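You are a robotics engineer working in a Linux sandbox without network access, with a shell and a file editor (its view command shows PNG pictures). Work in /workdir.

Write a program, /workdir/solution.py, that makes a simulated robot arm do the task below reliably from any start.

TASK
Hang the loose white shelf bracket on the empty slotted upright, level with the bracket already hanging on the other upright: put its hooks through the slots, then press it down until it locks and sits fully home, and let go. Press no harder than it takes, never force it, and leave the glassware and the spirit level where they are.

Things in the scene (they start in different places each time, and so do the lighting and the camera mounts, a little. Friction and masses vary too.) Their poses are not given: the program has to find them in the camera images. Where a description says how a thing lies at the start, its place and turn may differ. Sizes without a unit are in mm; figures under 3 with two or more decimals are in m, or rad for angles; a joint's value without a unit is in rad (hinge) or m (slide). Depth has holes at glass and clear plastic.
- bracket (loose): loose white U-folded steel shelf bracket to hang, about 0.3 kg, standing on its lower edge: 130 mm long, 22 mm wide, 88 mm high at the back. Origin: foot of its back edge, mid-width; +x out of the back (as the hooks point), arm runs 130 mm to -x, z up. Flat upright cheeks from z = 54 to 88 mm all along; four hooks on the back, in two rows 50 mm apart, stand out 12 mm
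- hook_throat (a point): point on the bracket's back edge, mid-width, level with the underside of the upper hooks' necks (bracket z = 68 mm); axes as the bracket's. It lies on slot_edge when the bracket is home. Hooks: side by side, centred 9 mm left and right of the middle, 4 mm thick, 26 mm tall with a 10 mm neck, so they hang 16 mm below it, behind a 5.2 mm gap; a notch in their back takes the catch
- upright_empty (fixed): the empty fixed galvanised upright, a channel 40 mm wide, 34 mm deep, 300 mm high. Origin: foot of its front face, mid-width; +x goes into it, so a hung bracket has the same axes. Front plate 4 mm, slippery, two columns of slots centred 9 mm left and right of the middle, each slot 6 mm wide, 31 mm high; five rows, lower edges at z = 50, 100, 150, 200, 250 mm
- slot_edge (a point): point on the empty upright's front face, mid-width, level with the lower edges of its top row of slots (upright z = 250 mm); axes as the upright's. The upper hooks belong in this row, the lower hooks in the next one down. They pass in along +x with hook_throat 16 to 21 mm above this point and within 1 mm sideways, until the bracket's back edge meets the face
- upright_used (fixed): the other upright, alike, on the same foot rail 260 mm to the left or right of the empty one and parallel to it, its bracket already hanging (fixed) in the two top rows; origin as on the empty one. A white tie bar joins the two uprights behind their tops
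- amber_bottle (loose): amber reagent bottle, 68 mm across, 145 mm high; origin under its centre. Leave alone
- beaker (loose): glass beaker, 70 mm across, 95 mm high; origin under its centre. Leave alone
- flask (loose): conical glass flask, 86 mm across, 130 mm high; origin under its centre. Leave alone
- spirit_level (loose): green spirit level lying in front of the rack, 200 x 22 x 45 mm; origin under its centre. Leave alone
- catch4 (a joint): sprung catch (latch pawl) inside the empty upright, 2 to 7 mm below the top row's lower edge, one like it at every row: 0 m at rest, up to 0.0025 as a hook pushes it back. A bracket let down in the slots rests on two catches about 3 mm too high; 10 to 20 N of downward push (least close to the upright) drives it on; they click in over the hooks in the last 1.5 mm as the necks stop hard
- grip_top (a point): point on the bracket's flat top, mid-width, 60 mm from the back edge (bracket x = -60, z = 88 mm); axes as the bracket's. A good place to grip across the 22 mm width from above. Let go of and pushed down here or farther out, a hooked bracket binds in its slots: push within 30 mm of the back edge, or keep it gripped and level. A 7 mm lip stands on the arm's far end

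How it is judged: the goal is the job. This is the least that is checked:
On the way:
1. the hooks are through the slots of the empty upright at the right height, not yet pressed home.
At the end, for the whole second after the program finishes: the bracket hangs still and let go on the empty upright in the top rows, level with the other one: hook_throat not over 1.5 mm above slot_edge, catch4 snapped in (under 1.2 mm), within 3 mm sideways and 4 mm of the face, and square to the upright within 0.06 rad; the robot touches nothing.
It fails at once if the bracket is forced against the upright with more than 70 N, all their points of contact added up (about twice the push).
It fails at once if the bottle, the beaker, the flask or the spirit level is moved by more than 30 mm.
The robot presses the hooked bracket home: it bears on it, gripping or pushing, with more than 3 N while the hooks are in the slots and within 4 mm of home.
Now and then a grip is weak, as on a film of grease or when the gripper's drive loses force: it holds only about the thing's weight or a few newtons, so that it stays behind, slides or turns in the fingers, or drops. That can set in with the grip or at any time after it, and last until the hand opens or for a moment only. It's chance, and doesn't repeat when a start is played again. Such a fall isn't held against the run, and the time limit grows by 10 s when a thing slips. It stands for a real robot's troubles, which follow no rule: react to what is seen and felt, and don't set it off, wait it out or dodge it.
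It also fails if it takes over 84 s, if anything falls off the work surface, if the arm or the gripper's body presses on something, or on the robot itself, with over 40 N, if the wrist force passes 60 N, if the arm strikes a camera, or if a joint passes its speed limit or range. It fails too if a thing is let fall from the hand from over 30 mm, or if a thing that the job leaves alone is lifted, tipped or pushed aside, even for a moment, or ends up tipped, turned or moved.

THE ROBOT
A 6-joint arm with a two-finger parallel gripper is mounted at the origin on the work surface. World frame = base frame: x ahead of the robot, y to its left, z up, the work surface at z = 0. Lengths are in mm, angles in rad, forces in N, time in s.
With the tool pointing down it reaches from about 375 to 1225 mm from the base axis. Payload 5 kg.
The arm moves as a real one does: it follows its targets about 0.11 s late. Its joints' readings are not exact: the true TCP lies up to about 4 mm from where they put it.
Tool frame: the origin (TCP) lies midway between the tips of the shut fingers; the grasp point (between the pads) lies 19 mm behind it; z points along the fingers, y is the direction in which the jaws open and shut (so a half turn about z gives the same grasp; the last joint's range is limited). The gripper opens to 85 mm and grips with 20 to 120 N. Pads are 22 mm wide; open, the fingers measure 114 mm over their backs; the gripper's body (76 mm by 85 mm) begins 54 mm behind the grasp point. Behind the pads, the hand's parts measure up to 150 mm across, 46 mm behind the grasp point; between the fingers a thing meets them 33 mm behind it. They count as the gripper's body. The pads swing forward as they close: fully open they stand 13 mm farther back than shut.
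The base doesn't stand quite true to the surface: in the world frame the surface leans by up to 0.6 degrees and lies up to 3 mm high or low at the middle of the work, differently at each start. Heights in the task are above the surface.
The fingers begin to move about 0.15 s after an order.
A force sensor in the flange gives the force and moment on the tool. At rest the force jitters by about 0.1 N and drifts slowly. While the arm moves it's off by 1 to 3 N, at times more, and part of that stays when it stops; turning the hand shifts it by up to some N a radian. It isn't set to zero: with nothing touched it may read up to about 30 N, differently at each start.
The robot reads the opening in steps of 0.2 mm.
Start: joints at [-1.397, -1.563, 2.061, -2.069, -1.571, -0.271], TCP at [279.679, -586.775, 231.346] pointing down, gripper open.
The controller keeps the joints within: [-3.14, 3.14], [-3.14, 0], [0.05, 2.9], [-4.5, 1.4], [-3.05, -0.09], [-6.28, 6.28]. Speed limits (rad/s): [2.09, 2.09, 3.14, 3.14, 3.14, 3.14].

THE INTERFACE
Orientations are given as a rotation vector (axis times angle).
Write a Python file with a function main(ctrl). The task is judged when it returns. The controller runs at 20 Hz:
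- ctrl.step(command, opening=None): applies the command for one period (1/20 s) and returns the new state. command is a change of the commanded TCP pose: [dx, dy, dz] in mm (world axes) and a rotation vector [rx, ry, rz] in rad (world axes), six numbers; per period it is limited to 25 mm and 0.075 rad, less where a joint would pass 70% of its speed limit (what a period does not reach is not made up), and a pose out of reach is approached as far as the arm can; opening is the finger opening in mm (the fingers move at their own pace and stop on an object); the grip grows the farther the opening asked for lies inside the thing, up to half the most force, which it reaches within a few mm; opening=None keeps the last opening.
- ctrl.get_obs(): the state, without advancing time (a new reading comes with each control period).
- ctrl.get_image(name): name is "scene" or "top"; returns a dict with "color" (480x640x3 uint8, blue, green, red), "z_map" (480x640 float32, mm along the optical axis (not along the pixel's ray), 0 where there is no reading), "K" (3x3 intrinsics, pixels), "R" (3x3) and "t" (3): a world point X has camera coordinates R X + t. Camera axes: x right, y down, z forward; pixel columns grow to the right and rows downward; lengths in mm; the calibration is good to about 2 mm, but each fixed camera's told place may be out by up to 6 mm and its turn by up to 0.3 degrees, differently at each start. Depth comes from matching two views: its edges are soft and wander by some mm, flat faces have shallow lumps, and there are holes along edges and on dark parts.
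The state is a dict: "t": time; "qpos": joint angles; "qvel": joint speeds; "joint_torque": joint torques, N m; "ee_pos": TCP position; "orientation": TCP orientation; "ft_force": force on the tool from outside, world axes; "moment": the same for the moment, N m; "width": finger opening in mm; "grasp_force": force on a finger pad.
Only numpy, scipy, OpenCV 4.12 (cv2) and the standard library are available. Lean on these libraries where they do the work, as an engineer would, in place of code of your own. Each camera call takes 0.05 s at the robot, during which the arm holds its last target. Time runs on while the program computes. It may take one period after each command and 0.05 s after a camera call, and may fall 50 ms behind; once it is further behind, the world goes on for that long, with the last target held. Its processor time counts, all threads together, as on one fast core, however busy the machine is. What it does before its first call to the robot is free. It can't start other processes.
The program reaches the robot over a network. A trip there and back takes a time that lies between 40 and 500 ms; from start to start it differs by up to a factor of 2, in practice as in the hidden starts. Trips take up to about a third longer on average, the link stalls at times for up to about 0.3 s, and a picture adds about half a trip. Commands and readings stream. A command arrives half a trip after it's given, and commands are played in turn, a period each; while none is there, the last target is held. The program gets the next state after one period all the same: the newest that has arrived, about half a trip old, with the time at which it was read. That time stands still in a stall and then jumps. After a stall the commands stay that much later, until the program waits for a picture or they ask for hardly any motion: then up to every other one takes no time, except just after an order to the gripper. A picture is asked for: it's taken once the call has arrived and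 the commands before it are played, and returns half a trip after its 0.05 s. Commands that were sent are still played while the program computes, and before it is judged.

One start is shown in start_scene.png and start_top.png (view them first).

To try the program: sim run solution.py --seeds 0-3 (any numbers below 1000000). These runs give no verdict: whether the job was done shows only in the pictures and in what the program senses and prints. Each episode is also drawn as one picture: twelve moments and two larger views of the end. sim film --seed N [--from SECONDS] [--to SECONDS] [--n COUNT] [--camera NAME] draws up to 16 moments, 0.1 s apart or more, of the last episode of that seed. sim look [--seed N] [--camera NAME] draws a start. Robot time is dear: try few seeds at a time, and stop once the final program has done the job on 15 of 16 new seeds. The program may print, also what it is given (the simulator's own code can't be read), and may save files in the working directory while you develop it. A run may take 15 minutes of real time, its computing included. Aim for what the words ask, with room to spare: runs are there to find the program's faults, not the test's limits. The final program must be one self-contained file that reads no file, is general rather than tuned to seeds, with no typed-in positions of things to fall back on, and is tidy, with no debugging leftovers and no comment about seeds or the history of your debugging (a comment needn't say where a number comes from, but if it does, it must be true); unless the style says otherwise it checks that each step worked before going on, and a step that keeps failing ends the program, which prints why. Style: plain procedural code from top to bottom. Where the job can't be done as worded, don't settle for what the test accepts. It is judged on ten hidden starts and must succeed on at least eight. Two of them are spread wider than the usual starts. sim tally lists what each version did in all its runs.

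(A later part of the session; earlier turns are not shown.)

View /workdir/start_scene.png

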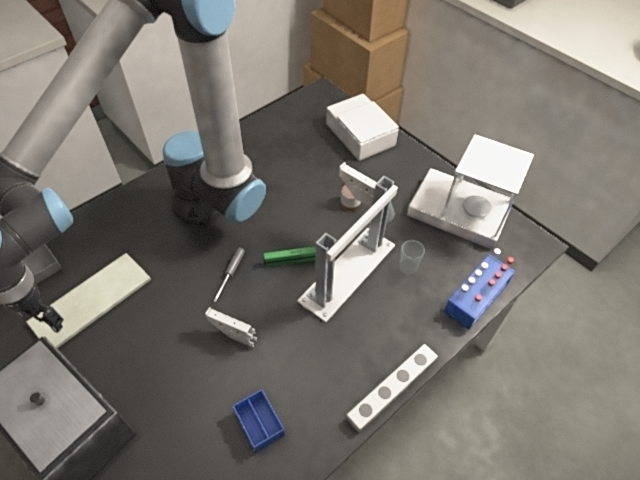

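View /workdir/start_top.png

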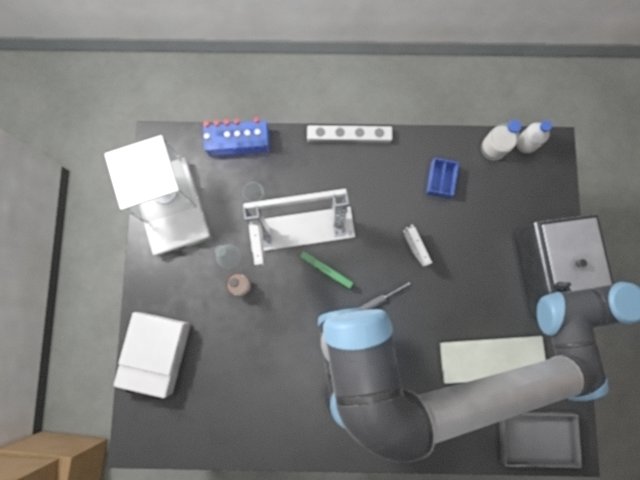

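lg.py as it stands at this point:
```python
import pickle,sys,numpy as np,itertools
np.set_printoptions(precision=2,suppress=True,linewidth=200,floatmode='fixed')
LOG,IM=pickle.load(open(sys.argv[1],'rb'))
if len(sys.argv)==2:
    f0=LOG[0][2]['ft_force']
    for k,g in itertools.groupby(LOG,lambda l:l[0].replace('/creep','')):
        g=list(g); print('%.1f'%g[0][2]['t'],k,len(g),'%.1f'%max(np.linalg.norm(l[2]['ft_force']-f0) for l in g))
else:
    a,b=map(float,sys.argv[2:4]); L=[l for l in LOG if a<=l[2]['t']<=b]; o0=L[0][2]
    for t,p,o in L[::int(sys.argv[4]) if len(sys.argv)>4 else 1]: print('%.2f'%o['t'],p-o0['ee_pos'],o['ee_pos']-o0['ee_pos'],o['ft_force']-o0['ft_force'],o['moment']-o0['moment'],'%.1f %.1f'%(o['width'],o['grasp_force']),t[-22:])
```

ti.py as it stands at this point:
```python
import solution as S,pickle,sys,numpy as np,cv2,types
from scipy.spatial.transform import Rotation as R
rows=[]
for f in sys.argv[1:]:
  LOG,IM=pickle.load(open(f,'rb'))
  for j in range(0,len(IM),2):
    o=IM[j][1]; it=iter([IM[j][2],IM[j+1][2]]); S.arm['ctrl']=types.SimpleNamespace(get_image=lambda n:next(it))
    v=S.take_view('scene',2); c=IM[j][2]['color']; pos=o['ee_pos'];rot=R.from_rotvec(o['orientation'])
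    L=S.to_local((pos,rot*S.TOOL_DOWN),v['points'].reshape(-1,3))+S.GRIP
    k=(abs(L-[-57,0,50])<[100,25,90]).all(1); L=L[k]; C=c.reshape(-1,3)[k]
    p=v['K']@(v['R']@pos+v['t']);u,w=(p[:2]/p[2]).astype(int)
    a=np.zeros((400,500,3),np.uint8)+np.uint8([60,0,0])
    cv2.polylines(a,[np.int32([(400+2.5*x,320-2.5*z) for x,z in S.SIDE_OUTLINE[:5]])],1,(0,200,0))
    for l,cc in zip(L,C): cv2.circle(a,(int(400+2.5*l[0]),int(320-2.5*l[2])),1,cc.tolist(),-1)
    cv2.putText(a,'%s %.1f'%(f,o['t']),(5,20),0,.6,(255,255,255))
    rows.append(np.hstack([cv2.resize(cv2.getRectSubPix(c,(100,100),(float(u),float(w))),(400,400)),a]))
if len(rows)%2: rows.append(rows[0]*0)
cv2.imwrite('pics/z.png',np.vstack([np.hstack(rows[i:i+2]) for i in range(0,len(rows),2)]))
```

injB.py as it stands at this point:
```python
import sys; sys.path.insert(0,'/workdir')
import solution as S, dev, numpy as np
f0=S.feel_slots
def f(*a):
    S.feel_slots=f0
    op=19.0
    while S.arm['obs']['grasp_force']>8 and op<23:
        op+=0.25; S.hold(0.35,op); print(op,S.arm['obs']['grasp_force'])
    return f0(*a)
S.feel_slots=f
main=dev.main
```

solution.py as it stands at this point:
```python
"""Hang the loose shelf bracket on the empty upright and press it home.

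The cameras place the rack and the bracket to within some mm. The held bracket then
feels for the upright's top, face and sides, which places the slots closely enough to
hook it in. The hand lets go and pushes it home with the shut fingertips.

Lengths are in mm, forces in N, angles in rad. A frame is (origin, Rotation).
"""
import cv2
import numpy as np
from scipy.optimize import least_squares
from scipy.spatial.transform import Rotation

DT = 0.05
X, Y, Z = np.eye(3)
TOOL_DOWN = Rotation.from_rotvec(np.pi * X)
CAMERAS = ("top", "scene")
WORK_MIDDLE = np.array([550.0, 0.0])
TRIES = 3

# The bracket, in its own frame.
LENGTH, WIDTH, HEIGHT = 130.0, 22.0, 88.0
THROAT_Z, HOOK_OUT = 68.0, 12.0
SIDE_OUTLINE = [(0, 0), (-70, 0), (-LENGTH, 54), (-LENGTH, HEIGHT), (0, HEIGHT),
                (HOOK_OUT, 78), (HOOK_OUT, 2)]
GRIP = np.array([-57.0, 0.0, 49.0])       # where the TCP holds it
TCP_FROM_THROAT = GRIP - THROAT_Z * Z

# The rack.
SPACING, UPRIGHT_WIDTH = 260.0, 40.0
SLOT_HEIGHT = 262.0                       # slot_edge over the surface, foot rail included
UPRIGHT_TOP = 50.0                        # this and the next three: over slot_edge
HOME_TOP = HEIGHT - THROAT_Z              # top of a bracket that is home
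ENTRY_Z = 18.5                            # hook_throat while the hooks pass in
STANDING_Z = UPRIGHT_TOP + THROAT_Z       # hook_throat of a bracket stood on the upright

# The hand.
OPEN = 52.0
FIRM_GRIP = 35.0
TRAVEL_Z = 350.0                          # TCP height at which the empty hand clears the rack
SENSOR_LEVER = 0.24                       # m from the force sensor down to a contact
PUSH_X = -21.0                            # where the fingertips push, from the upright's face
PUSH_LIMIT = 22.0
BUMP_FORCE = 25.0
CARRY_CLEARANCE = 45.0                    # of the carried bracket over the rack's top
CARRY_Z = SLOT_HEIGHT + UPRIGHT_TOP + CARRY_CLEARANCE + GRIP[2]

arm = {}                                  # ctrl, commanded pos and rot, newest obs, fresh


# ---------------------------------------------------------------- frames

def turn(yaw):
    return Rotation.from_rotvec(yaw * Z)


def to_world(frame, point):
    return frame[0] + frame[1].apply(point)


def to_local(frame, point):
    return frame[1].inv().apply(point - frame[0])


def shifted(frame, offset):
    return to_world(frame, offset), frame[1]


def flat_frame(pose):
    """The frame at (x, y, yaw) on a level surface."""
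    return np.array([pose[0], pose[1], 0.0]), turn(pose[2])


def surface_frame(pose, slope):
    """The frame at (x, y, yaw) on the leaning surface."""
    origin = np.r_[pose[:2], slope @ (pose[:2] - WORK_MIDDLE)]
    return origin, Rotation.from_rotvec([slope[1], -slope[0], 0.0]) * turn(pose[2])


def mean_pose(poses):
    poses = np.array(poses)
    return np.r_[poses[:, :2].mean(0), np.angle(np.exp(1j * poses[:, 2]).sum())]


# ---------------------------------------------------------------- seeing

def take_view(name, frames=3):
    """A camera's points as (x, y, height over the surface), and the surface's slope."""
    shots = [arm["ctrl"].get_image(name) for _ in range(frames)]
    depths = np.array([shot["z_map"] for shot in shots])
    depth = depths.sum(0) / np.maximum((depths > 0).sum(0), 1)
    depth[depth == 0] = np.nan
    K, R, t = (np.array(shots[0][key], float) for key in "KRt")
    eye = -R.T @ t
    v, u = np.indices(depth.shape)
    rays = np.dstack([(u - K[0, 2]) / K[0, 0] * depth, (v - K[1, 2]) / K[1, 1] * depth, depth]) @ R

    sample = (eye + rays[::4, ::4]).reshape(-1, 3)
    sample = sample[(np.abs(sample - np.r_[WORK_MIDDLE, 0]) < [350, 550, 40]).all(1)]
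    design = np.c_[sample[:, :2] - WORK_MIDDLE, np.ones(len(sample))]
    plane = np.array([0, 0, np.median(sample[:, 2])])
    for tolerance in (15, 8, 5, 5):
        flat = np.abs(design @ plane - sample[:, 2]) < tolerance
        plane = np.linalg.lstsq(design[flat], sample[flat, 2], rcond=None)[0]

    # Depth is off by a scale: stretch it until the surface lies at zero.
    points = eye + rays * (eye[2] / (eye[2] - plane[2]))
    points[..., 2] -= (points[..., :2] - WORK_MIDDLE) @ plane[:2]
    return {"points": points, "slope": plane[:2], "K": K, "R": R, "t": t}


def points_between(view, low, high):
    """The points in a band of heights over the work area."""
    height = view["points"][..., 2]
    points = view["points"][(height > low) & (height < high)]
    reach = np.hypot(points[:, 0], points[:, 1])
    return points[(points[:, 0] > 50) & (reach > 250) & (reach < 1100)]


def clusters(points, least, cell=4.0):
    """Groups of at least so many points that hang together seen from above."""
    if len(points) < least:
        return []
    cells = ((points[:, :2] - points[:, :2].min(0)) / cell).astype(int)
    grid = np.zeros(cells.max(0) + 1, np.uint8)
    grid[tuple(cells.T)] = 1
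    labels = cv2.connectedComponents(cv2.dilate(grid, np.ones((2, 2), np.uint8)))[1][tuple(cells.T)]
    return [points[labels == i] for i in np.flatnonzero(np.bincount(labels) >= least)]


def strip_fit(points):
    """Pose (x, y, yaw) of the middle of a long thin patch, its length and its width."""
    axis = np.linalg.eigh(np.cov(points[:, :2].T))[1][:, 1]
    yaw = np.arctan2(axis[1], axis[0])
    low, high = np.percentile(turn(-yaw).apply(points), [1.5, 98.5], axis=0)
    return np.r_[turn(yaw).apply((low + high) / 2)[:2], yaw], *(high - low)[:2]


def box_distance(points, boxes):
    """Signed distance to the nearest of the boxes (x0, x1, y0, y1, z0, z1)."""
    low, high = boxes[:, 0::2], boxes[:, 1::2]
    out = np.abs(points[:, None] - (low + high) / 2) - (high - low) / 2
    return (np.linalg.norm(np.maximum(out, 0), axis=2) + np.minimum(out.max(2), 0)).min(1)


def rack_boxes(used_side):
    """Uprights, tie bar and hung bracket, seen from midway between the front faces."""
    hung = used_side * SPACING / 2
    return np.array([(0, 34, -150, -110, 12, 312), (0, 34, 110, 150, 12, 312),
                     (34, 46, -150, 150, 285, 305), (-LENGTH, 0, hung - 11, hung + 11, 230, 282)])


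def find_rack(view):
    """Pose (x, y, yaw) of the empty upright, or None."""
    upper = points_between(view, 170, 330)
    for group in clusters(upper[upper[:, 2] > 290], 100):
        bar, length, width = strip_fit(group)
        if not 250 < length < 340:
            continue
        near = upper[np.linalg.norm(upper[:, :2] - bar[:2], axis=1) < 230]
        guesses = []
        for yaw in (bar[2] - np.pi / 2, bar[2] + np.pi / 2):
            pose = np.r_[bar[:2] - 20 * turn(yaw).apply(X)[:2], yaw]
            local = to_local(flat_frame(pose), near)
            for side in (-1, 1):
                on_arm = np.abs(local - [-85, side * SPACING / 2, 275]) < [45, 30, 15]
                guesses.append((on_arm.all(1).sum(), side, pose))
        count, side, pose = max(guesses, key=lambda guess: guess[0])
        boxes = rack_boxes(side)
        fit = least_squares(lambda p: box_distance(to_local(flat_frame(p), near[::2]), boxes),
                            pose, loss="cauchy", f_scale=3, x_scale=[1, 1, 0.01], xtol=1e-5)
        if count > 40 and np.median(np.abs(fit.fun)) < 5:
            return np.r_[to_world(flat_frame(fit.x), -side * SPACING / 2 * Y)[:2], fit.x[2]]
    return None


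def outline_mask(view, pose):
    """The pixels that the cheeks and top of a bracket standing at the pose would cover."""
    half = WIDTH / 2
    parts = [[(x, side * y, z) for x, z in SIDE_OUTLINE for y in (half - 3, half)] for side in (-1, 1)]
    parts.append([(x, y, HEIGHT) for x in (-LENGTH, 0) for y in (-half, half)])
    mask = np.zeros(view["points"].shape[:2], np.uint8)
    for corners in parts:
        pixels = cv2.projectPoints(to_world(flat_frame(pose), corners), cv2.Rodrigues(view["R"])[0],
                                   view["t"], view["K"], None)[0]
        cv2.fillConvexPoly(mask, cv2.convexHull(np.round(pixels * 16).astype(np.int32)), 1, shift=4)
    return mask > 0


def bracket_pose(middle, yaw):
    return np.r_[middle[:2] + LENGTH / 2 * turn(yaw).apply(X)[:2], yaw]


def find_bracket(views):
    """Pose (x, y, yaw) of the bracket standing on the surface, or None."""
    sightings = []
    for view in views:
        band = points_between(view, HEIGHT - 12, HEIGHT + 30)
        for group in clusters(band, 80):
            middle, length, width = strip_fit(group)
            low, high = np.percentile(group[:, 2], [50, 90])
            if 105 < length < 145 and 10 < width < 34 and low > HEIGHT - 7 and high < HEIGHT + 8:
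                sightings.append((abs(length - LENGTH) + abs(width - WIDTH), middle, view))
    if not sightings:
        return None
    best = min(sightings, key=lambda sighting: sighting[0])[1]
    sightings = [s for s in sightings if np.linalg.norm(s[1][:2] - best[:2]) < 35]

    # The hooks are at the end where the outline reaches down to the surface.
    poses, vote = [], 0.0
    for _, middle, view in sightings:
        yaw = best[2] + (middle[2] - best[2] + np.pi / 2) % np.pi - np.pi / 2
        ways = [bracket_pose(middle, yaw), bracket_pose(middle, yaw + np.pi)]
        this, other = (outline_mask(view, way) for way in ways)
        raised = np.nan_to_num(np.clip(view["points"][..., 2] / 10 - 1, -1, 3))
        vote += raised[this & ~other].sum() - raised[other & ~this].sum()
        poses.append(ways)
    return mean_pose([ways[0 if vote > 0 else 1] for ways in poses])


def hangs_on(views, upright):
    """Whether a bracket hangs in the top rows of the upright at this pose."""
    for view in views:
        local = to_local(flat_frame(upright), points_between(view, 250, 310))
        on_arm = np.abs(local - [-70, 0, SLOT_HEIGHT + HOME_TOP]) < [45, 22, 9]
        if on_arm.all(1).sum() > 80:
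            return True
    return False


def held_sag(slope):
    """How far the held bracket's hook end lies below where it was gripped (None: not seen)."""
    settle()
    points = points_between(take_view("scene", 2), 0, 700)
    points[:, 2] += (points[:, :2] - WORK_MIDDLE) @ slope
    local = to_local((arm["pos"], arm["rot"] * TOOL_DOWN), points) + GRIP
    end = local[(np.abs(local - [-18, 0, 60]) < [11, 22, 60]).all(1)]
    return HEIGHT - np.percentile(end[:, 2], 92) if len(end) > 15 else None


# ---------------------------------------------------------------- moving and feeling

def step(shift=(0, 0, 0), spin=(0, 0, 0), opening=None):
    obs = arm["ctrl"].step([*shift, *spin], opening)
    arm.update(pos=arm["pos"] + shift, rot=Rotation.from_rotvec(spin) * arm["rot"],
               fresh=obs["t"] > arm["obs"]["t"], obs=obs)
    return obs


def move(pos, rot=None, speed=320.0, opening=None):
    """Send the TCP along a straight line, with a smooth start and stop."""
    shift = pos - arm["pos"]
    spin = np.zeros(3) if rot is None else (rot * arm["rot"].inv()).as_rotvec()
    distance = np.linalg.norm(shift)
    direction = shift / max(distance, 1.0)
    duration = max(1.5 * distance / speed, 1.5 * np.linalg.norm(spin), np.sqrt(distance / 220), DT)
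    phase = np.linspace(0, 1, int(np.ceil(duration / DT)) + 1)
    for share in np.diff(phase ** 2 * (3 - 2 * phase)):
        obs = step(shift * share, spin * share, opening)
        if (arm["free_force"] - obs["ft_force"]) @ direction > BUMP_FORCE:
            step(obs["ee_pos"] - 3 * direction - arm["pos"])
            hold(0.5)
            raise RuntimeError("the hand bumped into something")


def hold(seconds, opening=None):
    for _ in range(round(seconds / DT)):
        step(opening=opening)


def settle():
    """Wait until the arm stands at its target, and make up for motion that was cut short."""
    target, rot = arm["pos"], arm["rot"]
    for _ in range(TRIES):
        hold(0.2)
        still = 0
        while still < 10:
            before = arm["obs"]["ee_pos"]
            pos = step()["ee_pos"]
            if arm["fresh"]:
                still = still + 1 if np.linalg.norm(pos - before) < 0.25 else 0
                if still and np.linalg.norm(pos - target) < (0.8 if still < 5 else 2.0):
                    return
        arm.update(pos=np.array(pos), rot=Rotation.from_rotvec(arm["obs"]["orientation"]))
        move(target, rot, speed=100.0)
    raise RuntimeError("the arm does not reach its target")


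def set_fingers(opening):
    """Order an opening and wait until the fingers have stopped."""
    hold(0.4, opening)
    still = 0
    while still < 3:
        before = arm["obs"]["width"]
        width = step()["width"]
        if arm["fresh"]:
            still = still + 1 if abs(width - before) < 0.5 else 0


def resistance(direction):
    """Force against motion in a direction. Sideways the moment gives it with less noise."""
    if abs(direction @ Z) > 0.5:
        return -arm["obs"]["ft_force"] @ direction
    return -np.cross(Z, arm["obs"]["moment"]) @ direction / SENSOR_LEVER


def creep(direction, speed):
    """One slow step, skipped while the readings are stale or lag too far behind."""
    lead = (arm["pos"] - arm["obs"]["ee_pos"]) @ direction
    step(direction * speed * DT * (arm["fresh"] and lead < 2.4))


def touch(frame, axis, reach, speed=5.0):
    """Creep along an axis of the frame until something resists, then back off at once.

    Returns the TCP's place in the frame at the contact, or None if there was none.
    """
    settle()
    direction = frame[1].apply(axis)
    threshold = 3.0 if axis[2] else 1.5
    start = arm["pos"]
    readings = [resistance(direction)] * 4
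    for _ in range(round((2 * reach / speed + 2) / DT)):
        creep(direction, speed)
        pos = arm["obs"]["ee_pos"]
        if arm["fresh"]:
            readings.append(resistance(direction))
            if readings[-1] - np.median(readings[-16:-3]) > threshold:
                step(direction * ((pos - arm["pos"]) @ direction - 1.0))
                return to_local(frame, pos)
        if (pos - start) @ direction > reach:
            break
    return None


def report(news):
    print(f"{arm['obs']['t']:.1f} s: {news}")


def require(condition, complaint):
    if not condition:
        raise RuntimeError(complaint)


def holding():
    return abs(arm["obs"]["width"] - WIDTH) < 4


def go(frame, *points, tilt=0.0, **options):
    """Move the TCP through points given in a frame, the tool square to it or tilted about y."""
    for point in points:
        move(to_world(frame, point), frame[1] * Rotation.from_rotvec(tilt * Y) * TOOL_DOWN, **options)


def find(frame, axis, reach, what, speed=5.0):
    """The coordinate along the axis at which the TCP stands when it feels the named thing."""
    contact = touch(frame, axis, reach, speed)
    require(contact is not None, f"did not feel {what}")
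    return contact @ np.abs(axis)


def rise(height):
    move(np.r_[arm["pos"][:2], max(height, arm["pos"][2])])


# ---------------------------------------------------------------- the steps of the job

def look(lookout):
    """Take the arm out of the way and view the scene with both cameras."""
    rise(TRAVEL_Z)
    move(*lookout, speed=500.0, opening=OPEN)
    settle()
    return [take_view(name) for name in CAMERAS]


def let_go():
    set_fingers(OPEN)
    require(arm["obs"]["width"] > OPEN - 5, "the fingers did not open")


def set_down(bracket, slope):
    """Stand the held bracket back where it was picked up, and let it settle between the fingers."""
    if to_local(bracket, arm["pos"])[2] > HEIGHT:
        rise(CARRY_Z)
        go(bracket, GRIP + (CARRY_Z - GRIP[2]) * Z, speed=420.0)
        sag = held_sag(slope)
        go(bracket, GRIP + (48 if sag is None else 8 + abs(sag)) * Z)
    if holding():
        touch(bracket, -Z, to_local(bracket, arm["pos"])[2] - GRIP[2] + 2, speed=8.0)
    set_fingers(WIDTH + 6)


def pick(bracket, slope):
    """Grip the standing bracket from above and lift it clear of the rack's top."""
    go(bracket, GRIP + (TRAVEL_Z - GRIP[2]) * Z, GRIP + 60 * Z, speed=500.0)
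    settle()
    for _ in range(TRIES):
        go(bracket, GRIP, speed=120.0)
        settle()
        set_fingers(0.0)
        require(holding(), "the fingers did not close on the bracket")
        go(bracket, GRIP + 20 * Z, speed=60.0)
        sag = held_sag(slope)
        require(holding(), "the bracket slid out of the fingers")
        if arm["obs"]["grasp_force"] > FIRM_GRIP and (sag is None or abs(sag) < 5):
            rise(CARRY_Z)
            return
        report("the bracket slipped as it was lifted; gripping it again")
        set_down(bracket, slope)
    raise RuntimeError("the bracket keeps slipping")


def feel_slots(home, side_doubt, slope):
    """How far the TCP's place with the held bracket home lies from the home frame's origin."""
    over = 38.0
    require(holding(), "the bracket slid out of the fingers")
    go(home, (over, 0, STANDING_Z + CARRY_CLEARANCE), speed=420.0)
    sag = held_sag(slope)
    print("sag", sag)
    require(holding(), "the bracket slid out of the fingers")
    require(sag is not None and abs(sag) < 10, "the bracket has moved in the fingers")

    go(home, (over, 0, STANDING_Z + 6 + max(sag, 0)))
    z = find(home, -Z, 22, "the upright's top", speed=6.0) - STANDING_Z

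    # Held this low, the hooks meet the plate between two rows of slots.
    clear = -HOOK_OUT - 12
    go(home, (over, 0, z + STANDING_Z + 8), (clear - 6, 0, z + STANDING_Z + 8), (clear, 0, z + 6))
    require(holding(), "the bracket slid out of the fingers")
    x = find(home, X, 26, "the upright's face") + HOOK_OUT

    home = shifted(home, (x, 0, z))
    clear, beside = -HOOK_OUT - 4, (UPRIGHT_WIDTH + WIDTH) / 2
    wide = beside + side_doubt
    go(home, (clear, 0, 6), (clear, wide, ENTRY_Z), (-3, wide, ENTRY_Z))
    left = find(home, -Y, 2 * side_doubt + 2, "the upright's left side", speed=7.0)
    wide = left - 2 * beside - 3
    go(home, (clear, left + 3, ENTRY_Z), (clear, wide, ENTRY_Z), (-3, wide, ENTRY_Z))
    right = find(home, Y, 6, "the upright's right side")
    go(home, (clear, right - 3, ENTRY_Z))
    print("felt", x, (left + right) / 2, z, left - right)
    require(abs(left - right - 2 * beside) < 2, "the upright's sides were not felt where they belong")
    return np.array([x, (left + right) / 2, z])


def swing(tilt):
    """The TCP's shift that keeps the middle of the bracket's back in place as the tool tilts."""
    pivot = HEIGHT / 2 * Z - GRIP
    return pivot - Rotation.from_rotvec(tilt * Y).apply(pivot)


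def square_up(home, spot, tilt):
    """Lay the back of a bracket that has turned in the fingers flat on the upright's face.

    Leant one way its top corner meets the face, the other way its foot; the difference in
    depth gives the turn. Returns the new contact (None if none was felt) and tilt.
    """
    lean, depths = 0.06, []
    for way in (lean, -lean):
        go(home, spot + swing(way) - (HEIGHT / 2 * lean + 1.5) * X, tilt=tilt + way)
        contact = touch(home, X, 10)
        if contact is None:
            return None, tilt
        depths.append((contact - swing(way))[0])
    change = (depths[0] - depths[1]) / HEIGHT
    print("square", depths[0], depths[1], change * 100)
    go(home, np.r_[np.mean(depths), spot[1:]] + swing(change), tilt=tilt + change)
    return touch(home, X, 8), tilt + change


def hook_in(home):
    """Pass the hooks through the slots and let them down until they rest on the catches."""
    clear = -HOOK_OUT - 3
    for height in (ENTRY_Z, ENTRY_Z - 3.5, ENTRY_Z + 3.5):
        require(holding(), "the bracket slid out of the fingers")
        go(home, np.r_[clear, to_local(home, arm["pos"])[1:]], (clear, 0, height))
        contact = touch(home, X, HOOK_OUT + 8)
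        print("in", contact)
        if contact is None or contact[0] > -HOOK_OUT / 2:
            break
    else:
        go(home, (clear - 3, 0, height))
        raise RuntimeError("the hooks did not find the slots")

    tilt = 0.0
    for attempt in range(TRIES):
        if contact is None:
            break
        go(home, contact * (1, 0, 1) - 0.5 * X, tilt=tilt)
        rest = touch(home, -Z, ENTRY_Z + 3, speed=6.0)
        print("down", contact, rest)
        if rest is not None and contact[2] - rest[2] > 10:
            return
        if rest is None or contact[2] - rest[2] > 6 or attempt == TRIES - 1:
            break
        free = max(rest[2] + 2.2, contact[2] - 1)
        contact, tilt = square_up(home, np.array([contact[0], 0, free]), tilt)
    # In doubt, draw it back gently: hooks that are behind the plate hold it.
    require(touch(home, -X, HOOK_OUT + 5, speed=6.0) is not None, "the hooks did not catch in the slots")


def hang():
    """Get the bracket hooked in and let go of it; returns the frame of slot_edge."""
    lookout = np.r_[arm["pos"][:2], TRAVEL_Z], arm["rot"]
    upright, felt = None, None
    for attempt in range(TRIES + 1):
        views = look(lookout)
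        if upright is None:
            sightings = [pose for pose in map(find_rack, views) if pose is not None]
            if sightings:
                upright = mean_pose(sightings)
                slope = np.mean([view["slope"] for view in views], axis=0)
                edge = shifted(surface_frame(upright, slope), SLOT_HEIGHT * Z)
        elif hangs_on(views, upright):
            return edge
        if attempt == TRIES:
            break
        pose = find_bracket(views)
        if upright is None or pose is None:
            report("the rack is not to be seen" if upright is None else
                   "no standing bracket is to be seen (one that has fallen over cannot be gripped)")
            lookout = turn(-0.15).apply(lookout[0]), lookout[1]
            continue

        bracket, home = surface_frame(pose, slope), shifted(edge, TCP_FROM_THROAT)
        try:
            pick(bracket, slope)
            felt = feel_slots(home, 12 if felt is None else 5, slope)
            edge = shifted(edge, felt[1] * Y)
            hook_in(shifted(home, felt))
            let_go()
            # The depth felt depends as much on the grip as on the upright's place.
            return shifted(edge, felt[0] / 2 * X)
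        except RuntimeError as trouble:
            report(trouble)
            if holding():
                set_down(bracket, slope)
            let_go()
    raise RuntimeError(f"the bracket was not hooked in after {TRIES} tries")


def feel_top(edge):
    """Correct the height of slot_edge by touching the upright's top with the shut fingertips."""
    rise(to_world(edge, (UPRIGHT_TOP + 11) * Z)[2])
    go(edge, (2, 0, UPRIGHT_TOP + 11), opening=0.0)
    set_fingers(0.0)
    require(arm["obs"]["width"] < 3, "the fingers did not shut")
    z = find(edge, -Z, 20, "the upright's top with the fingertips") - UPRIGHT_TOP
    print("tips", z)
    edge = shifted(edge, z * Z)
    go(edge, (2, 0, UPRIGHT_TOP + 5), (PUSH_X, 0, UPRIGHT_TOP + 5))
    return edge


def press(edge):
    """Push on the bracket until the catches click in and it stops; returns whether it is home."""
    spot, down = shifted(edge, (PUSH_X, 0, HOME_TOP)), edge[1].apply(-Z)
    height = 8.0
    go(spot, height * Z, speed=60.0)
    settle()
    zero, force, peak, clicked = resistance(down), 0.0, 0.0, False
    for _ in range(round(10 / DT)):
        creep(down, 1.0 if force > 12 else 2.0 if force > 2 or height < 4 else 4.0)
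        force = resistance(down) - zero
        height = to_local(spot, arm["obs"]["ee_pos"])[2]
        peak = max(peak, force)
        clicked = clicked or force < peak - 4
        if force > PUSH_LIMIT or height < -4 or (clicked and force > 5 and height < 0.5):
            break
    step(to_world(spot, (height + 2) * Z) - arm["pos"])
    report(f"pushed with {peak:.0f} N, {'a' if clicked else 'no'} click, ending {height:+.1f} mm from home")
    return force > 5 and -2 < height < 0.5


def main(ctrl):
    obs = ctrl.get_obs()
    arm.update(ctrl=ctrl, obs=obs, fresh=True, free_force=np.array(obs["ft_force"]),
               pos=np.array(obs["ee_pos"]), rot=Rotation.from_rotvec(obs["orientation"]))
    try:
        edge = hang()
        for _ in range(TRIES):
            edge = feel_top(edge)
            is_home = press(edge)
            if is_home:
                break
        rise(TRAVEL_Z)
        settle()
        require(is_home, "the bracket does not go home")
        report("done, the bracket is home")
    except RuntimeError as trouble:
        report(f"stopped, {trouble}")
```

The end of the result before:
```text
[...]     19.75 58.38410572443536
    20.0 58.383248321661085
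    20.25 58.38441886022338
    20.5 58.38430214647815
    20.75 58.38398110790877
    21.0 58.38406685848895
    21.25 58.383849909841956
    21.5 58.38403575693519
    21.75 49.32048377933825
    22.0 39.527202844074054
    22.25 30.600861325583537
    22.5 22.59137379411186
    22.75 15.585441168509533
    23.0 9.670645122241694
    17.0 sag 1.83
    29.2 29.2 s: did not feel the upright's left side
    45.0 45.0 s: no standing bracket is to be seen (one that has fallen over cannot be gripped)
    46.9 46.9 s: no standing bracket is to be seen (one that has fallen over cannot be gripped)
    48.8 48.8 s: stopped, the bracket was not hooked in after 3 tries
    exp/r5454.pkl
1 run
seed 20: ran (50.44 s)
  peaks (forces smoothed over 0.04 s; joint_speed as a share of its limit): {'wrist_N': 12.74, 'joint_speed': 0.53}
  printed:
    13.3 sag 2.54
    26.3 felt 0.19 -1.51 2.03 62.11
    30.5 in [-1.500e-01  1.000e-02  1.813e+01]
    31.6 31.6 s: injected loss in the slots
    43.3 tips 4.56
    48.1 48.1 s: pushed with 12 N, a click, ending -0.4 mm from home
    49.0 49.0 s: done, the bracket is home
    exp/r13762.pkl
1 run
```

```bash
cd /workdir; python3 lg.py exp/r5454.pkl | sed -n 10,50p; python3 lg.py exp/r5454.pkl 17 29.5 3; python3 ti.py exp/r5454.pkl; cp pics/film_*_19.png pics/y.png
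```

View /workdir/pics/y.png

View /workdir/pics/z.png

```text
6.0 hang/pick/settle 2 1.2
6.1 hang/pick/set_fingers/hold 8 1.3
6.5 hang/pick/set_fingers 4 3.0
6.7 hang/pick/go/move 11 4.0
7.3 hang/pick/held_sag/settle/hold 4 3.7
7.5 hang/pick/held_sag/settle 1 3.3
7.8 hang/pick/rise/move 32 4.9
9.4 hang/f/hold 112 3.3
15.0 hang/f/feel_slots/go/move 33 4.6
16.7 hang/f/feel_slots/held_sag/settle/hold 4 3.9
16.9 hang/f/feel_slots/held_sag/settle 4 3.7
17.4 hang/f/feel_slots/go/move 9 3.6
17.8 hang/f/feel_slots/find/touch/settle/hold 4 4.6
18.0 hang/f/feel_slots/find/touch/settle 2 3.0
18.1 hang/f/feel_slots/find/touch 27 3.5
19.5 hang/f/feel_slots/go/move 31 5.2
21.0 hang/f/feel_slots/find/touch/settle/hold 4 4.5
21.2 hang/f/feel_slots/find/touch/settle 2 3.2
21.3 hang/f/feel_slots/find/touch 55 5.6
24.1 hang/f/feel_slots/go/move 18 6.5
25.0 hang/f/feel_slots/find/touch/settle/hold 4 1.1
25.2 hang/f/feel_slots/find/touch/settle 2 1.0
25.3 hang/f/feel_slots/find/touch 79 1.6
29.2 hang/set_down/rise/move 17 2.8
30.1 hang/set_down/go/move 34 3.2
31.8 hang/set_down/held_sag/settle/hold 4 1.8
32.0 hang/set_down/held_sag/settle 3 1.2
32.5 hang/set_down/go/move 29 2.7
33.9 hang/set_down/touch/settle/hold 4 1.5
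34.1 hang/set_down/touch/settle 1 0.4
34.1 hang/set_down/touch 129 1.5
40.6 hang/set_down/set_fingers/hold 8 1.0
41.0 hang/set_down/set_fingers 3 0.9
41.1 hang/let_go/set_fingers/hold 8 0.9
41.5 hang/let_go/set_fingers 3 0.8
41.7 hang/look/rise/move 29 2.8
43.1 hang/look/move 33 2.9
44.8 hang/look/settle/hold 4 1.0
45.0 hang/look/settle 2 0.9
45.9 hang/look/rise/move 1 0.8
46.0 hang/look/move 14 2.3
17.03 [0.16 0.02 0.34] [0.00 0.00 0.00] [0.00 0.00 0.00] [0.00 0.00 0.00] 23.1 9.7 _slots/held_sag/settle
17.48 [ 0.20  0.08 -9.30] [ 0.08  0.03 -0.31] [-0.04 -0.10  0.76] [-0.01  0.01  0.00] 23.1 9.7 g/f/feel_slots/go/move
17.63 [  0.29   0.18 -27.19] [ 0.26  0.08 -8.91] [ 0.15  0.19 -0.10] [-0.01 -0.00 -0.01] 23.1 9.7 g/f/feel_slots/go/move
17.78 [  0.34   0.24 -36.83] [  0.18   0.18 -25.82] [-0.38  0.35 -0.40] [-0.01  0.00 -0.00] 23.1 9.7 g/f/feel_slots/go/move
17.93 [  0.34   0.24 -36.83] [  0.01   0.24 -36.19] [-0.39  0.18 -0.39] [-0.01  0.02 -0.00] 23.1 9.7 find/touch/settle/hold
18.08 [  0.34   0.24 -36.83] [  0.16   0.25 -37.15] [-0.37  0.17  0.29] [-0.00  0.00 -0.00] 23.1 9.7 lots/find/touch/settle
18.23 [  0.34   0.25 -37.73] [  0.21   0.25 -37.21] [-0.43  0.05 -0.02] [-0.02  0.00  0.00] 23.1 9.7 slots/find/touch/creep
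18.38 [  0.35   0.25 -38.63] [  0.21   0.26 -37.95] [-0.12  0.60  0.14] [-0.01  0.01 -0.01] 23.1 9.7 slots/find/touch/creep
18.53 [  0.35   0.26 -39.53] [  0.21   0.26 -38.86] [-0.53  0.15  0.38] [-0.01  0.00 -0.00] 23.1 9.7 slots/find/touch/creep
18.68 [  0.35   0.26 -40.43] [  0.21   0.27 -39.76] [-0.10  0.45  0.15] [-0.01  0.01 -0.01] 23.1 9.7 slots/find/touch/creep
18.83 [  0.36   0.27 -41.33] [  0.21   0.27 -40.66] [-0.18  0.26  0.18] [-0.00  0.01 -0.00] 23.1 9.7 slots/find/touch/creep
18.98 [  0.36   0.27 -42.23] [  0.22   0.27 -41.51] [-0.39  0.75  0.46] [-0.01  0.01 -0.00] 23.1 9.7 slots/find/touch/creep
19.13 [  0.37   0.28 -43.13] [  0.22   0.28 -42.45] [-0.06  0.52  0.33] [-0.01  0.00 -0.00] 23.1 9.7 slots/find/touch/creep
19.28 [  0.37   0.28 -44.03] [  0.22   0.29 -43.36] [-0.10  0.77  0.30] [-0.01  0.01 -0.01] 23.1 9.7 slots/find/touch/creep
19.43 [  0.37   0.28 -42.89] [  0.37   0.29 -43.96] [-1.32  0.71  5.96] [-0.01  0.24 -0.02] 23.1 10.1 /feel_slots/find/touch
19.58 [  0.34   0.24 -36.99] [  0.22   0.28 -43.27] [-0.13  0.86 -0.19] [-0.00  0.02 -0.01] 23.1 9.6 g/f/feel_slots/go/move
19.73 [ -4.62   1.18 -35.91] [  0.19   0.25 -38.17] [0.97 0.28 0.43] [-0.01 -0.05 -0.01] 23.1 9.6 g/f/feel_slots/go/move
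19.88 [-24.79   5.02 -35.99] [ -4.97   1.18 -36.31] [ 2.05 -0.16  1.11] [-0.05 -0.19 -0.02] 23.1 9.6 g/f/feel_slots/go/move
20.03 [-49.15   9.66 -36.08] [-23.58   4.74 -36.34] [ 0.45 -0.03  0.35] [-0.03 -0.07 -0.02] 23.1 9.6 g/f/feel_slots/go/move
20.18 [-65.15  12.71 -36.14] [-47.08   9.27 -36.30] [ 0.84  0.43 -0.17] [ 0.01  0.11 -0.02] 23.1 9.6 g/f/feel_slots/go/move
20.33 [-66.15  12.94 -41.97] [-63.19  12.38 -36.25] [-1.05  1.26  0.35] [ 0.03  0.22 -0.01] 23.1 9.6 g/f/feel_slots/go/move
20.48 [-64.79  12.85 -67.24] [-65.85  12.95 -42.19] [0.68 0.86 1.97] [-0.01  0.04 -0.01] 23.1 9.6 g/f/feel_slots/go/move
20.63 [ -62.91   12.73 -102.12] [-64.64  12.86 -65.73] [-1.49  1.01  1.09] [-0.01  0.01 -0.01] 23.1 9.6 g/f/feel_slots/go/move
20.78 [ -61.13   12.61 -135.07] [-62.94  12.72 -99.55] [-0.53  0.87  0.59] [-0.01 -0.00 -0.00] 23.1 9.6 g/f/feel_slots/go/move
20.93 [ -60.07   12.54 -154.59] [ -61.45   12.62 -132.41] [-0.06 -0.42 -0.20] [-0.00 -0.01  0.00] 23.1 9.6 g/f/feel_slots/go/move
21.08 [ -59.99   12.54 -156.11] [ -60.66   12.54 -152.63] [-0.11  0.20 -0.82] [-0.00  0.01 -0.01] 23.1 9.6 find/touch/settle/hold
21.23 [ -59.99   12.54 -156.11] [ -60.32   12.54 -156.36] [0.06 1.09 0.05] [-0.01 -0.00 -0.02] 23.1 9.6 lots/find/touch/settle
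21.38 [ -59.50   12.44 -156.11] [ -60.18   12.54 -156.39] [0.22 0.76 0.14] [-0.00  0.01 -0.02] 23.1 9.6 slots/find/touch/creep
21.53 [ -58.76   12.30 -156.11] [ -59.72   12.46 -156.37] [-0.01  0.50  0.09] [-0.01  0.00 -0.01] 23.1 9.6 slots/find/touch/creep
21.68 [ -58.03   12.16 -156.11] [ -59.00   12.32 -156.37] [-0.35  0.19  0.24] [-0.01 -0.01 -0.00] 23.1 9.6 slots/find/touch/creep
21.83 [ -57.29   12.02 -156.10] [ -58.27   12.18 -156.37] [ 0.10  0.28 -0.51] [-0.01 -0.00 -0.01] 23.1 9.6 slots/find/touch/creep
21.98 [ -56.55   11.88 -156.10] [ -57.53   12.04 -156.37] [ 0.35 -0.22 -0.37] [-0.01  0.00 -0.00] 23.1 9.6 slots/find/touch/creep
22.13 [ -55.82   11.74 -156.10] [ -56.79   11.90 -156.36] [ 0.12  0.24 -0.55] [-0.01 -0.00  0.00] 23.1 9.6 slots/find/touch/creep
22.28 [ -55.08   11.60 -156.10] [ -56.05   11.76 -156.36] [ 0.20  0.44 -0.38] [-0.01 -0.00 -0.01] 23.1 9.6 slots/find/touch/creep
22.43 [ -54.34   11.46 -156.09] [ -55.32   11.62 -156.36] [-0.26  0.16  0.17] [-0.01 -0.01 -0.01] 23.1 9.6 slots/find/touch/creep
22.58 [ -53.61   11.32 -156.09] [ -54.58   11.48 -156.36] [-0.45  0.07  0.20] [-0.01 -0.01 -0.00] 23.1 9.6 slots/find/touch/creep
22.73 [ -52.87   11.18 -156.09] [ -53.85   11.34 -156.36] [-0.27  0.11 -0.33] [-0.01 -0.00 -0.01] 23.1 9.6 slots/find/touch/creep
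22.88 [ -52.13   11.04 -156.09] [ -53.11   11.20 -156.35] [-0.49  0.80  0.09] [-0.01 -0.00 -0.01] 23.1 9.6 slots/find/touch/creep
23.03 [ -51.40   10.90 -156.08] [ -52.37   11.06 -156.35] [-0.49  0.66  0.14] [-0.01  0.00 -0.00] 23.1 9.6 slots/find/touch/creep
23.18 [ -50.66   10.76 -156.08] [ -51.63   10.92 -156.35] [-0.31  0.47  0.13] [-0.01  0.01 -0.01] 23.1 9.6 slots/find/touch/creep
23.33 [ -49.92   10.62 -156.08] [ -50.90   10.78 -156.34] [-0.38  0.79  0.10] [-0.01 -0.00 -0.01] 23.1 9.6 slots/find/touch/creep
23.48 [ -49.19   10.48 -156.07] [ -50.16   10.64 -156.34] [0.09 0.51 0.12] [-0.00  0.00 -0.01] 23.1 9.6 slots/find/touch/creep
23.63 [ -48.45   10.34 -156.07] [ -49.42   10.50 -156.34] [-0.19  0.36  0.12] [-0.01 -0.00 -0.01] 23.1 9.6 slots/find/touch/creep
23.78 [ -47.71   10.20 -156.07] [ -48.68   10.36 -156.33] [-0.12  0.22  0.39] [-0.01  0.01 -0.00] 23.1 9.6 slots/find/touch/creep
23.93 [ -46.98   10.06 -156.07] [ -48.01   10.22 -156.38] [-0.98  0.03 -0.08] [-0.06  0.21 -0.01] 23.1 3.9 slots/find/touch/creep
24.08 [ -49.56   10.55 -156.08] [ -47.56   10.09 -156.54] [-5.70 -0.05  0.94] [-0.15  1.51 -0.07] 23.1 3.5 g/f/feel_slots/go/move
24.23 [ -51.52   12.15 -155.73] [ -49.53   10.54 -156.19] [-0.21  0.72  2.37] [-0.03 -0.02 -0.01] 23.1 0.0 g/f/feel_slots/go/move
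24.38 [ -48.93   25.81 -151.58] [ -51.29   12.73 -155.62] [-0.04 -0.57  1.94] [-0.15  0.03 -0.01] 23.1 0.0 g/f/feel_slots/go/move
24.53 [ -45.49   44.03 -146.06] [ -49.08   24.95 -151.88] [0.14 0.35 1.61] [-0.06 -0.01 -0.00] 23.1 0.0 g/f/feel_slots/go/move
24.68 [ -43.76   53.13 -143.30] [ -45.76   42.22 -146.57] [1.34 1.50 1.89] [ 0.07 -0.03 -0.00] 23.1 0.0 g/f/feel_slots/go/move
24.83 [ -35.49   51.56 -143.27] [ -43.51   51.87 -143.59] [-0.77  0.70  2.33] [ 0.08  0.05 -0.00] 23.1 0.0 g/f/feel_slots/go/move
24.98 [ -30.99   50.70 -143.25] [ -36.82   51.77 -143.24] [-0.35  0.44  3.10] [-0.00 -0.03 -0.00] 23.1 0.0 find/touch/settle/hold
25.03 [ -30.99   50.70 -143.25] [ -33.65   51.20 -143.23] [-0.10  0.46  3.19] [-0.03 -0.13 -0.02] 23.1 0.0 find/touch/settle/hold
25.28 [ -31.06   50.36 -143.25] [ -31.00   50.70 -143.28] [-0.51  0.94  2.58] [-0.01 -0.02 -0.01] 23.1 0.0 slots/find/touch/creep
25.43 [ -31.25   49.33 -143.26] [ -31.02   50.56 -143.26] [-0.56  0.84  2.25] [-0.00 -0.02 -0.01] 23.1 0.0 slots/find/touch/creep
25.58 [ -31.45   48.30 -143.27] [ -31.18   49.69 -143.26] [-0.42  0.45  2.87] [-0.02 -0.02  0.00] 23.1 0.0 slots/find/touch/creep
25.73 [ -31.65   47.26 -143.27] [ -31.38   48.67 -143.27] [-0.08  0.56  2.68] [-0.01 -0.02 -0.01] 23.1 0.0 slots/find/touch/creep
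25.88 [ -31.84   46.23 -143.28] [ -31.58   47.63 -143.28] [-0.31  0.53  2.67] [-0.02 -0.02 -0.01] 23.1 0.0 slots/find/touch/creep
26.03 [ -32.04   45.20 -143.29] [ -31.77   46.60 -143.29] [-0.03  0.81  2.60] [-0.02 -0.02 -0.01] 23.1 0.0 slots/find/touch/creep
26.18 [ -32.24   44.17 -143.30] [ -31.96   45.63 -143.29] [0.05 1.08 2.57] [-0.01 -0.02 -0.01] 23.1 0.0 slots/find/touch/creep
26.33 [ -32.43   43.14 -143.30] [ -32.17   44.54 -143.30] [-0.12  0.55  2.49] [-0.02 -0.02 -0.02] 23.1 0.0 slots/find/touch/creep
26.48 [ -32.63   42.11 -143.31] [ -32.36   43.51 -143.31] [0.15 0.32 2.71] [-0.01 -0.02  0.00] 23.1 0.0 slots/find/touch/creep
26.63 [ -32.82   41.07 -143.32] [ -32.56   42.48 -143.31] [0.20 0.62 2.75] [-0.01 -0.02 -0.02] 23.1 0.0 slots/find/touch/creep
26.78 [ -33.02   40.04 -143.32] [ -32.76   41.45 -143.32] [0.58 1.04 2.90] [-0.01 -0.01 -0.01] 23.1 0.0 slots/find/touch/creep
26.93 [ -33.22   39.01 -143.33] [ -32.95   40.41 -143.32] [-0.17  0.80  2.53] [-0.02 -0.02 -0.01] 23.1 0.0 slots/find/touch/creep
27.08 [ -33.41   37.98 -143.34] [ -33.15   39.38 -143.33] [0.25 0.40 3.06] [-0.01 -0.02  0.00] 23.1 0.0 slots/find/touch/creep
27.23 [ -33.61   36.95 -143.34] [ -33.35   38.35 -143.34] [0.09 0.50 2.80] [-0.02 -0.02 -0.01] 23.1 0.0 slots/find/touch/creep
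27.38 [ -33.81   35.92 -143.35] [ -33.55   37.32 -143.35] [0.07 1.17 2.60] [-0.02 -0.02 -0.01] 23.1 0.0 slots/find/touch/creep
27.52 [ -34.00   34.89 -143.36] [ -33.73   36.35 -143.35] [0.49 0.98 2.53] [-0.02 -0.02 -0.02] 23.1 0.0 slots/find/touch/creep
27.68 [ -34.20   33.85 -143.36] [ -33.94   35.26 -143.36] [0.35 1.49 2.75] [-0.02 -0.01 -0.02] 23.1 0.0 slots/find/touch/creep
27.83 [ -34.40   32.82 -143.37] [ -34.13   34.22 -143.37] [0.23 0.82 2.95] [-0.02 -0.02 -0.01] 23.1 0.0 slots/find/touch/creep
27.98 [ -34.59   31.79 -143.38] [ -34.33   33.20 -143.38] [0.11 0.93 2.97] [-0.02 -0.01 -0.02] 23.1 0.0 slots/find/touch/creep
28.13 [ -34.79   30.76 -143.39] [ -34.53   32.16 -143.38] [0.27 0.45 2.81] [-0.01 -0.02 -0.00] 23.1 0.0 slots/find/touch/creep
28.28 [ -34.98   29.73 -143.39] [ -34.72   31.13 -143.39] [0.09 0.75 2.71] [-0.01 -0.03 -0.01] 23.1 0.0 slots/find/touch/creep
28.43 [ -35.18   28.70 -143.40] [ -34.92   30.10 -143.40] [0.03 0.66 2.84] [-0.01 -0.01 -0.01] 23.1 0.0 slots/find/touch/creep
28.57 [ -35.38   27.67 -143.41] [ -35.11   29.13 -143.41] [0.51 0.59 2.38] [-0.01 -0.02 -0.01] 23.1 0.0 slots/find/touch/creep
28.73 [ -35.57   26.63 -143.41] [ -35.31   28.04 -143.41] [-0.00  0.18  2.29] [-0.02 -0.02 -0.01] 23.1 0.0 slots/find/touch/creep
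28.88 [ -35.77   25.60 -143.42] [ -35.51   27.01 -143.42] [-0.36  1.07  2.28] [-0.02 -0.02 -0.00] 23.1 0.0 slots/find/touch/creep
29.03 [ -35.97   24.57 -143.43] [ -35.70   25.97 -143.42] [-0.13  0.46  2.20] [-0.01 -0.02 -0.00] 23.1 0.0 slots/find/touch/creep
29.18 [ -36.16   23.54 -143.43] [ -35.90   24.94 -143.44] [0.39 0.53 2.32] [-0.01 -0.02 -0.01] 23.1 0.0 slots/find/touch/creep
29.33 [ -36.16   23.54 -131.70] [ -36.10   23.92 -143.40] [0.50 1.00 2.30] [-0.02 -0.02 -0.02] 23.1 0.0 ang/set_down/rise/move
29.48 [ -36.16   23.54 -102.75] [ -36.43   23.55 -137.16] [-0.20  0.35  0.78] [-0.02 -0.02 -0.00] 23.1 0.0 ang/set_down/rise/move
```

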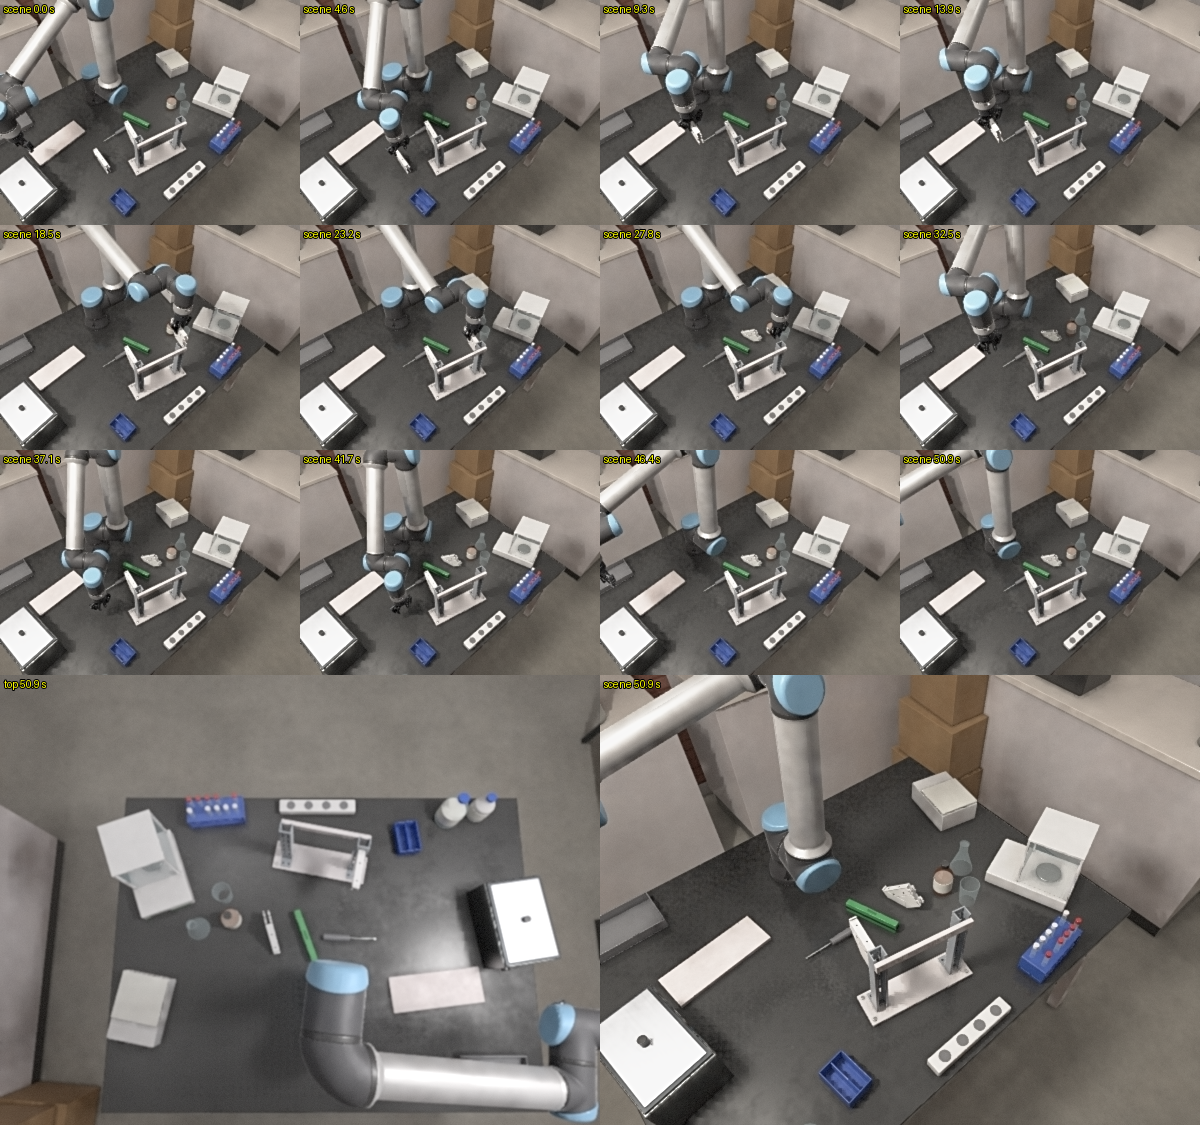

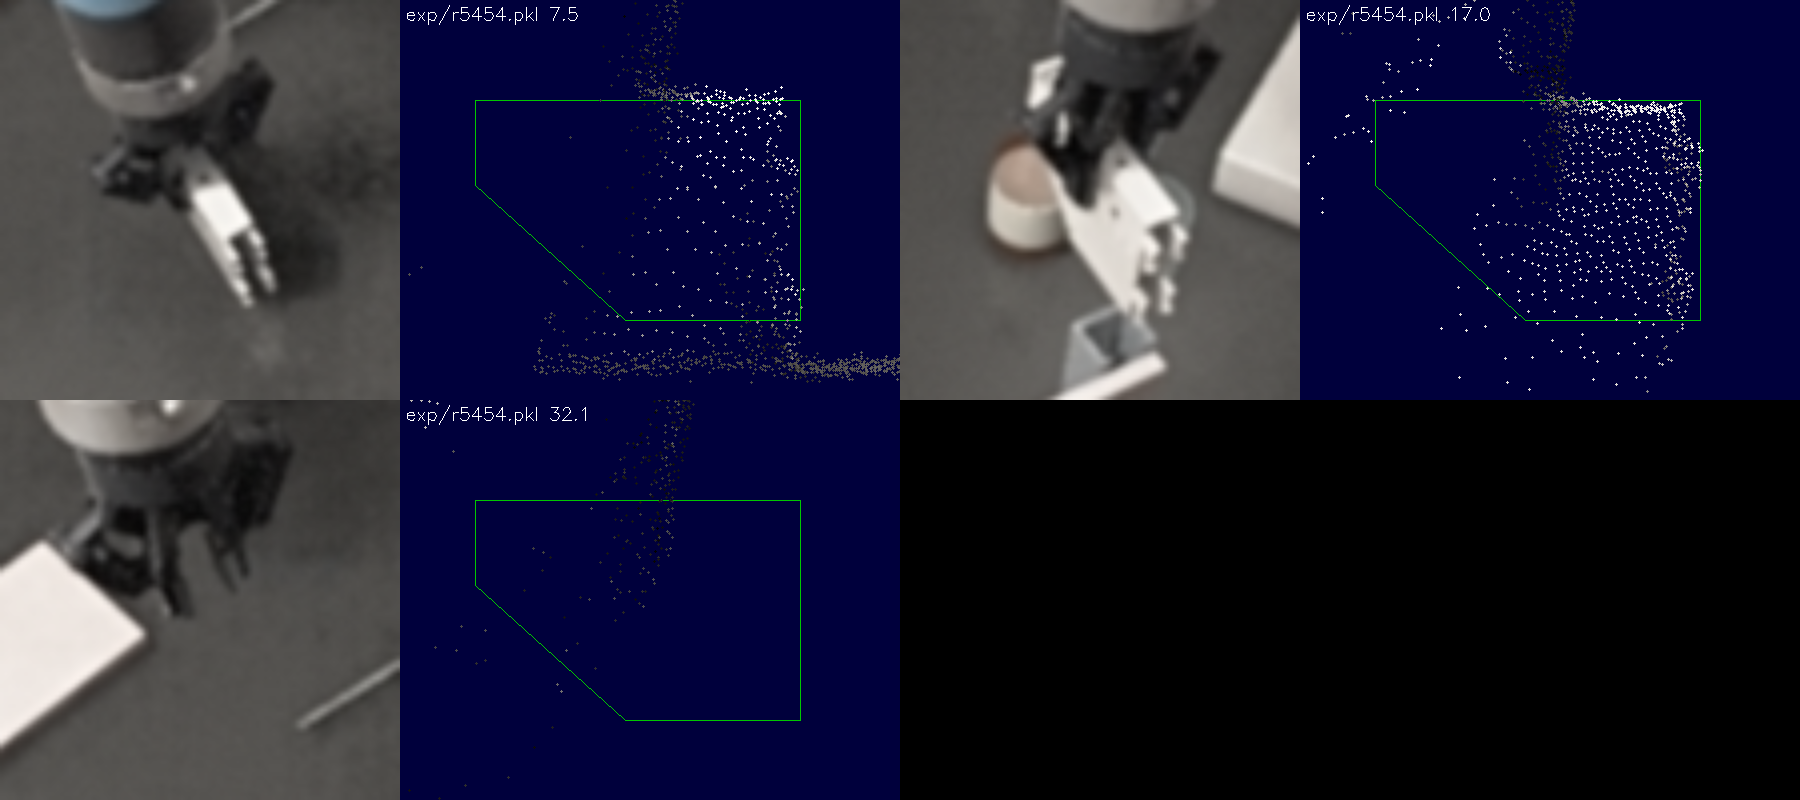

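```bash
cd /workdir; sed -i 's/    return abs(arm\["obs"\]\["width"\] - WIDTH) < 4/    return abs(arm["obs"]["width"] - WIDTH) < 4 and arm["obs"]["grasp_force"] > 0.5/' solution.py; sed -i 's/op=19.0/op=22.25/' injB.py; sim run injB.py --seeds 19,21 | grep -v picture
```

```text
seed 19: ran (34.61 s)
  peaks (forces smoothed over 0.04 s; joint_speed as a share of its limit): {'wrist_N': 6.58, 'joint_speed': 0.48}
  printed:
    22.5 22.58831176783133
    22.75 15.580017982526897
    23.0 9.665871563775
    12.4 sag 2.28
    24.6 24.6 s: did not feel the upright's left side
    28.7 28.7 s: no standing bracket is to be seen (one that has fallen over cannot be gripped)
    30.6 30.6 s: no standing bracket is to be seen (one that has fallen over cannot be gripped)
    32.5 32.5 s: stopped, the bracket was not hooked in after 3 tries
    exp/r5454.pkl
seed 21: ran (18.21 s)
  peaks (forces smoothed over 0.04 s; joint_speed as a share of its limit): {'wrist_N': 7.68, 'joint_speed': 0.39}
  printed:
    22.5 11.638958587419665
    22.75 0.20080894231796265
    9.7 9.7 s: the bracket slid out of the fingers
    12.1 12.1 s: no standing bracket is to be seen (one that has fallen over cannot be gripped)
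    14.1 14.1 s: no standing bracket is to be seen (one that has fallen over cannot be gripped)
    16.0 16.0 s: stopped, the bracket was not hooked in after 3 tries
    exp/r8102.pkl
2 run
```

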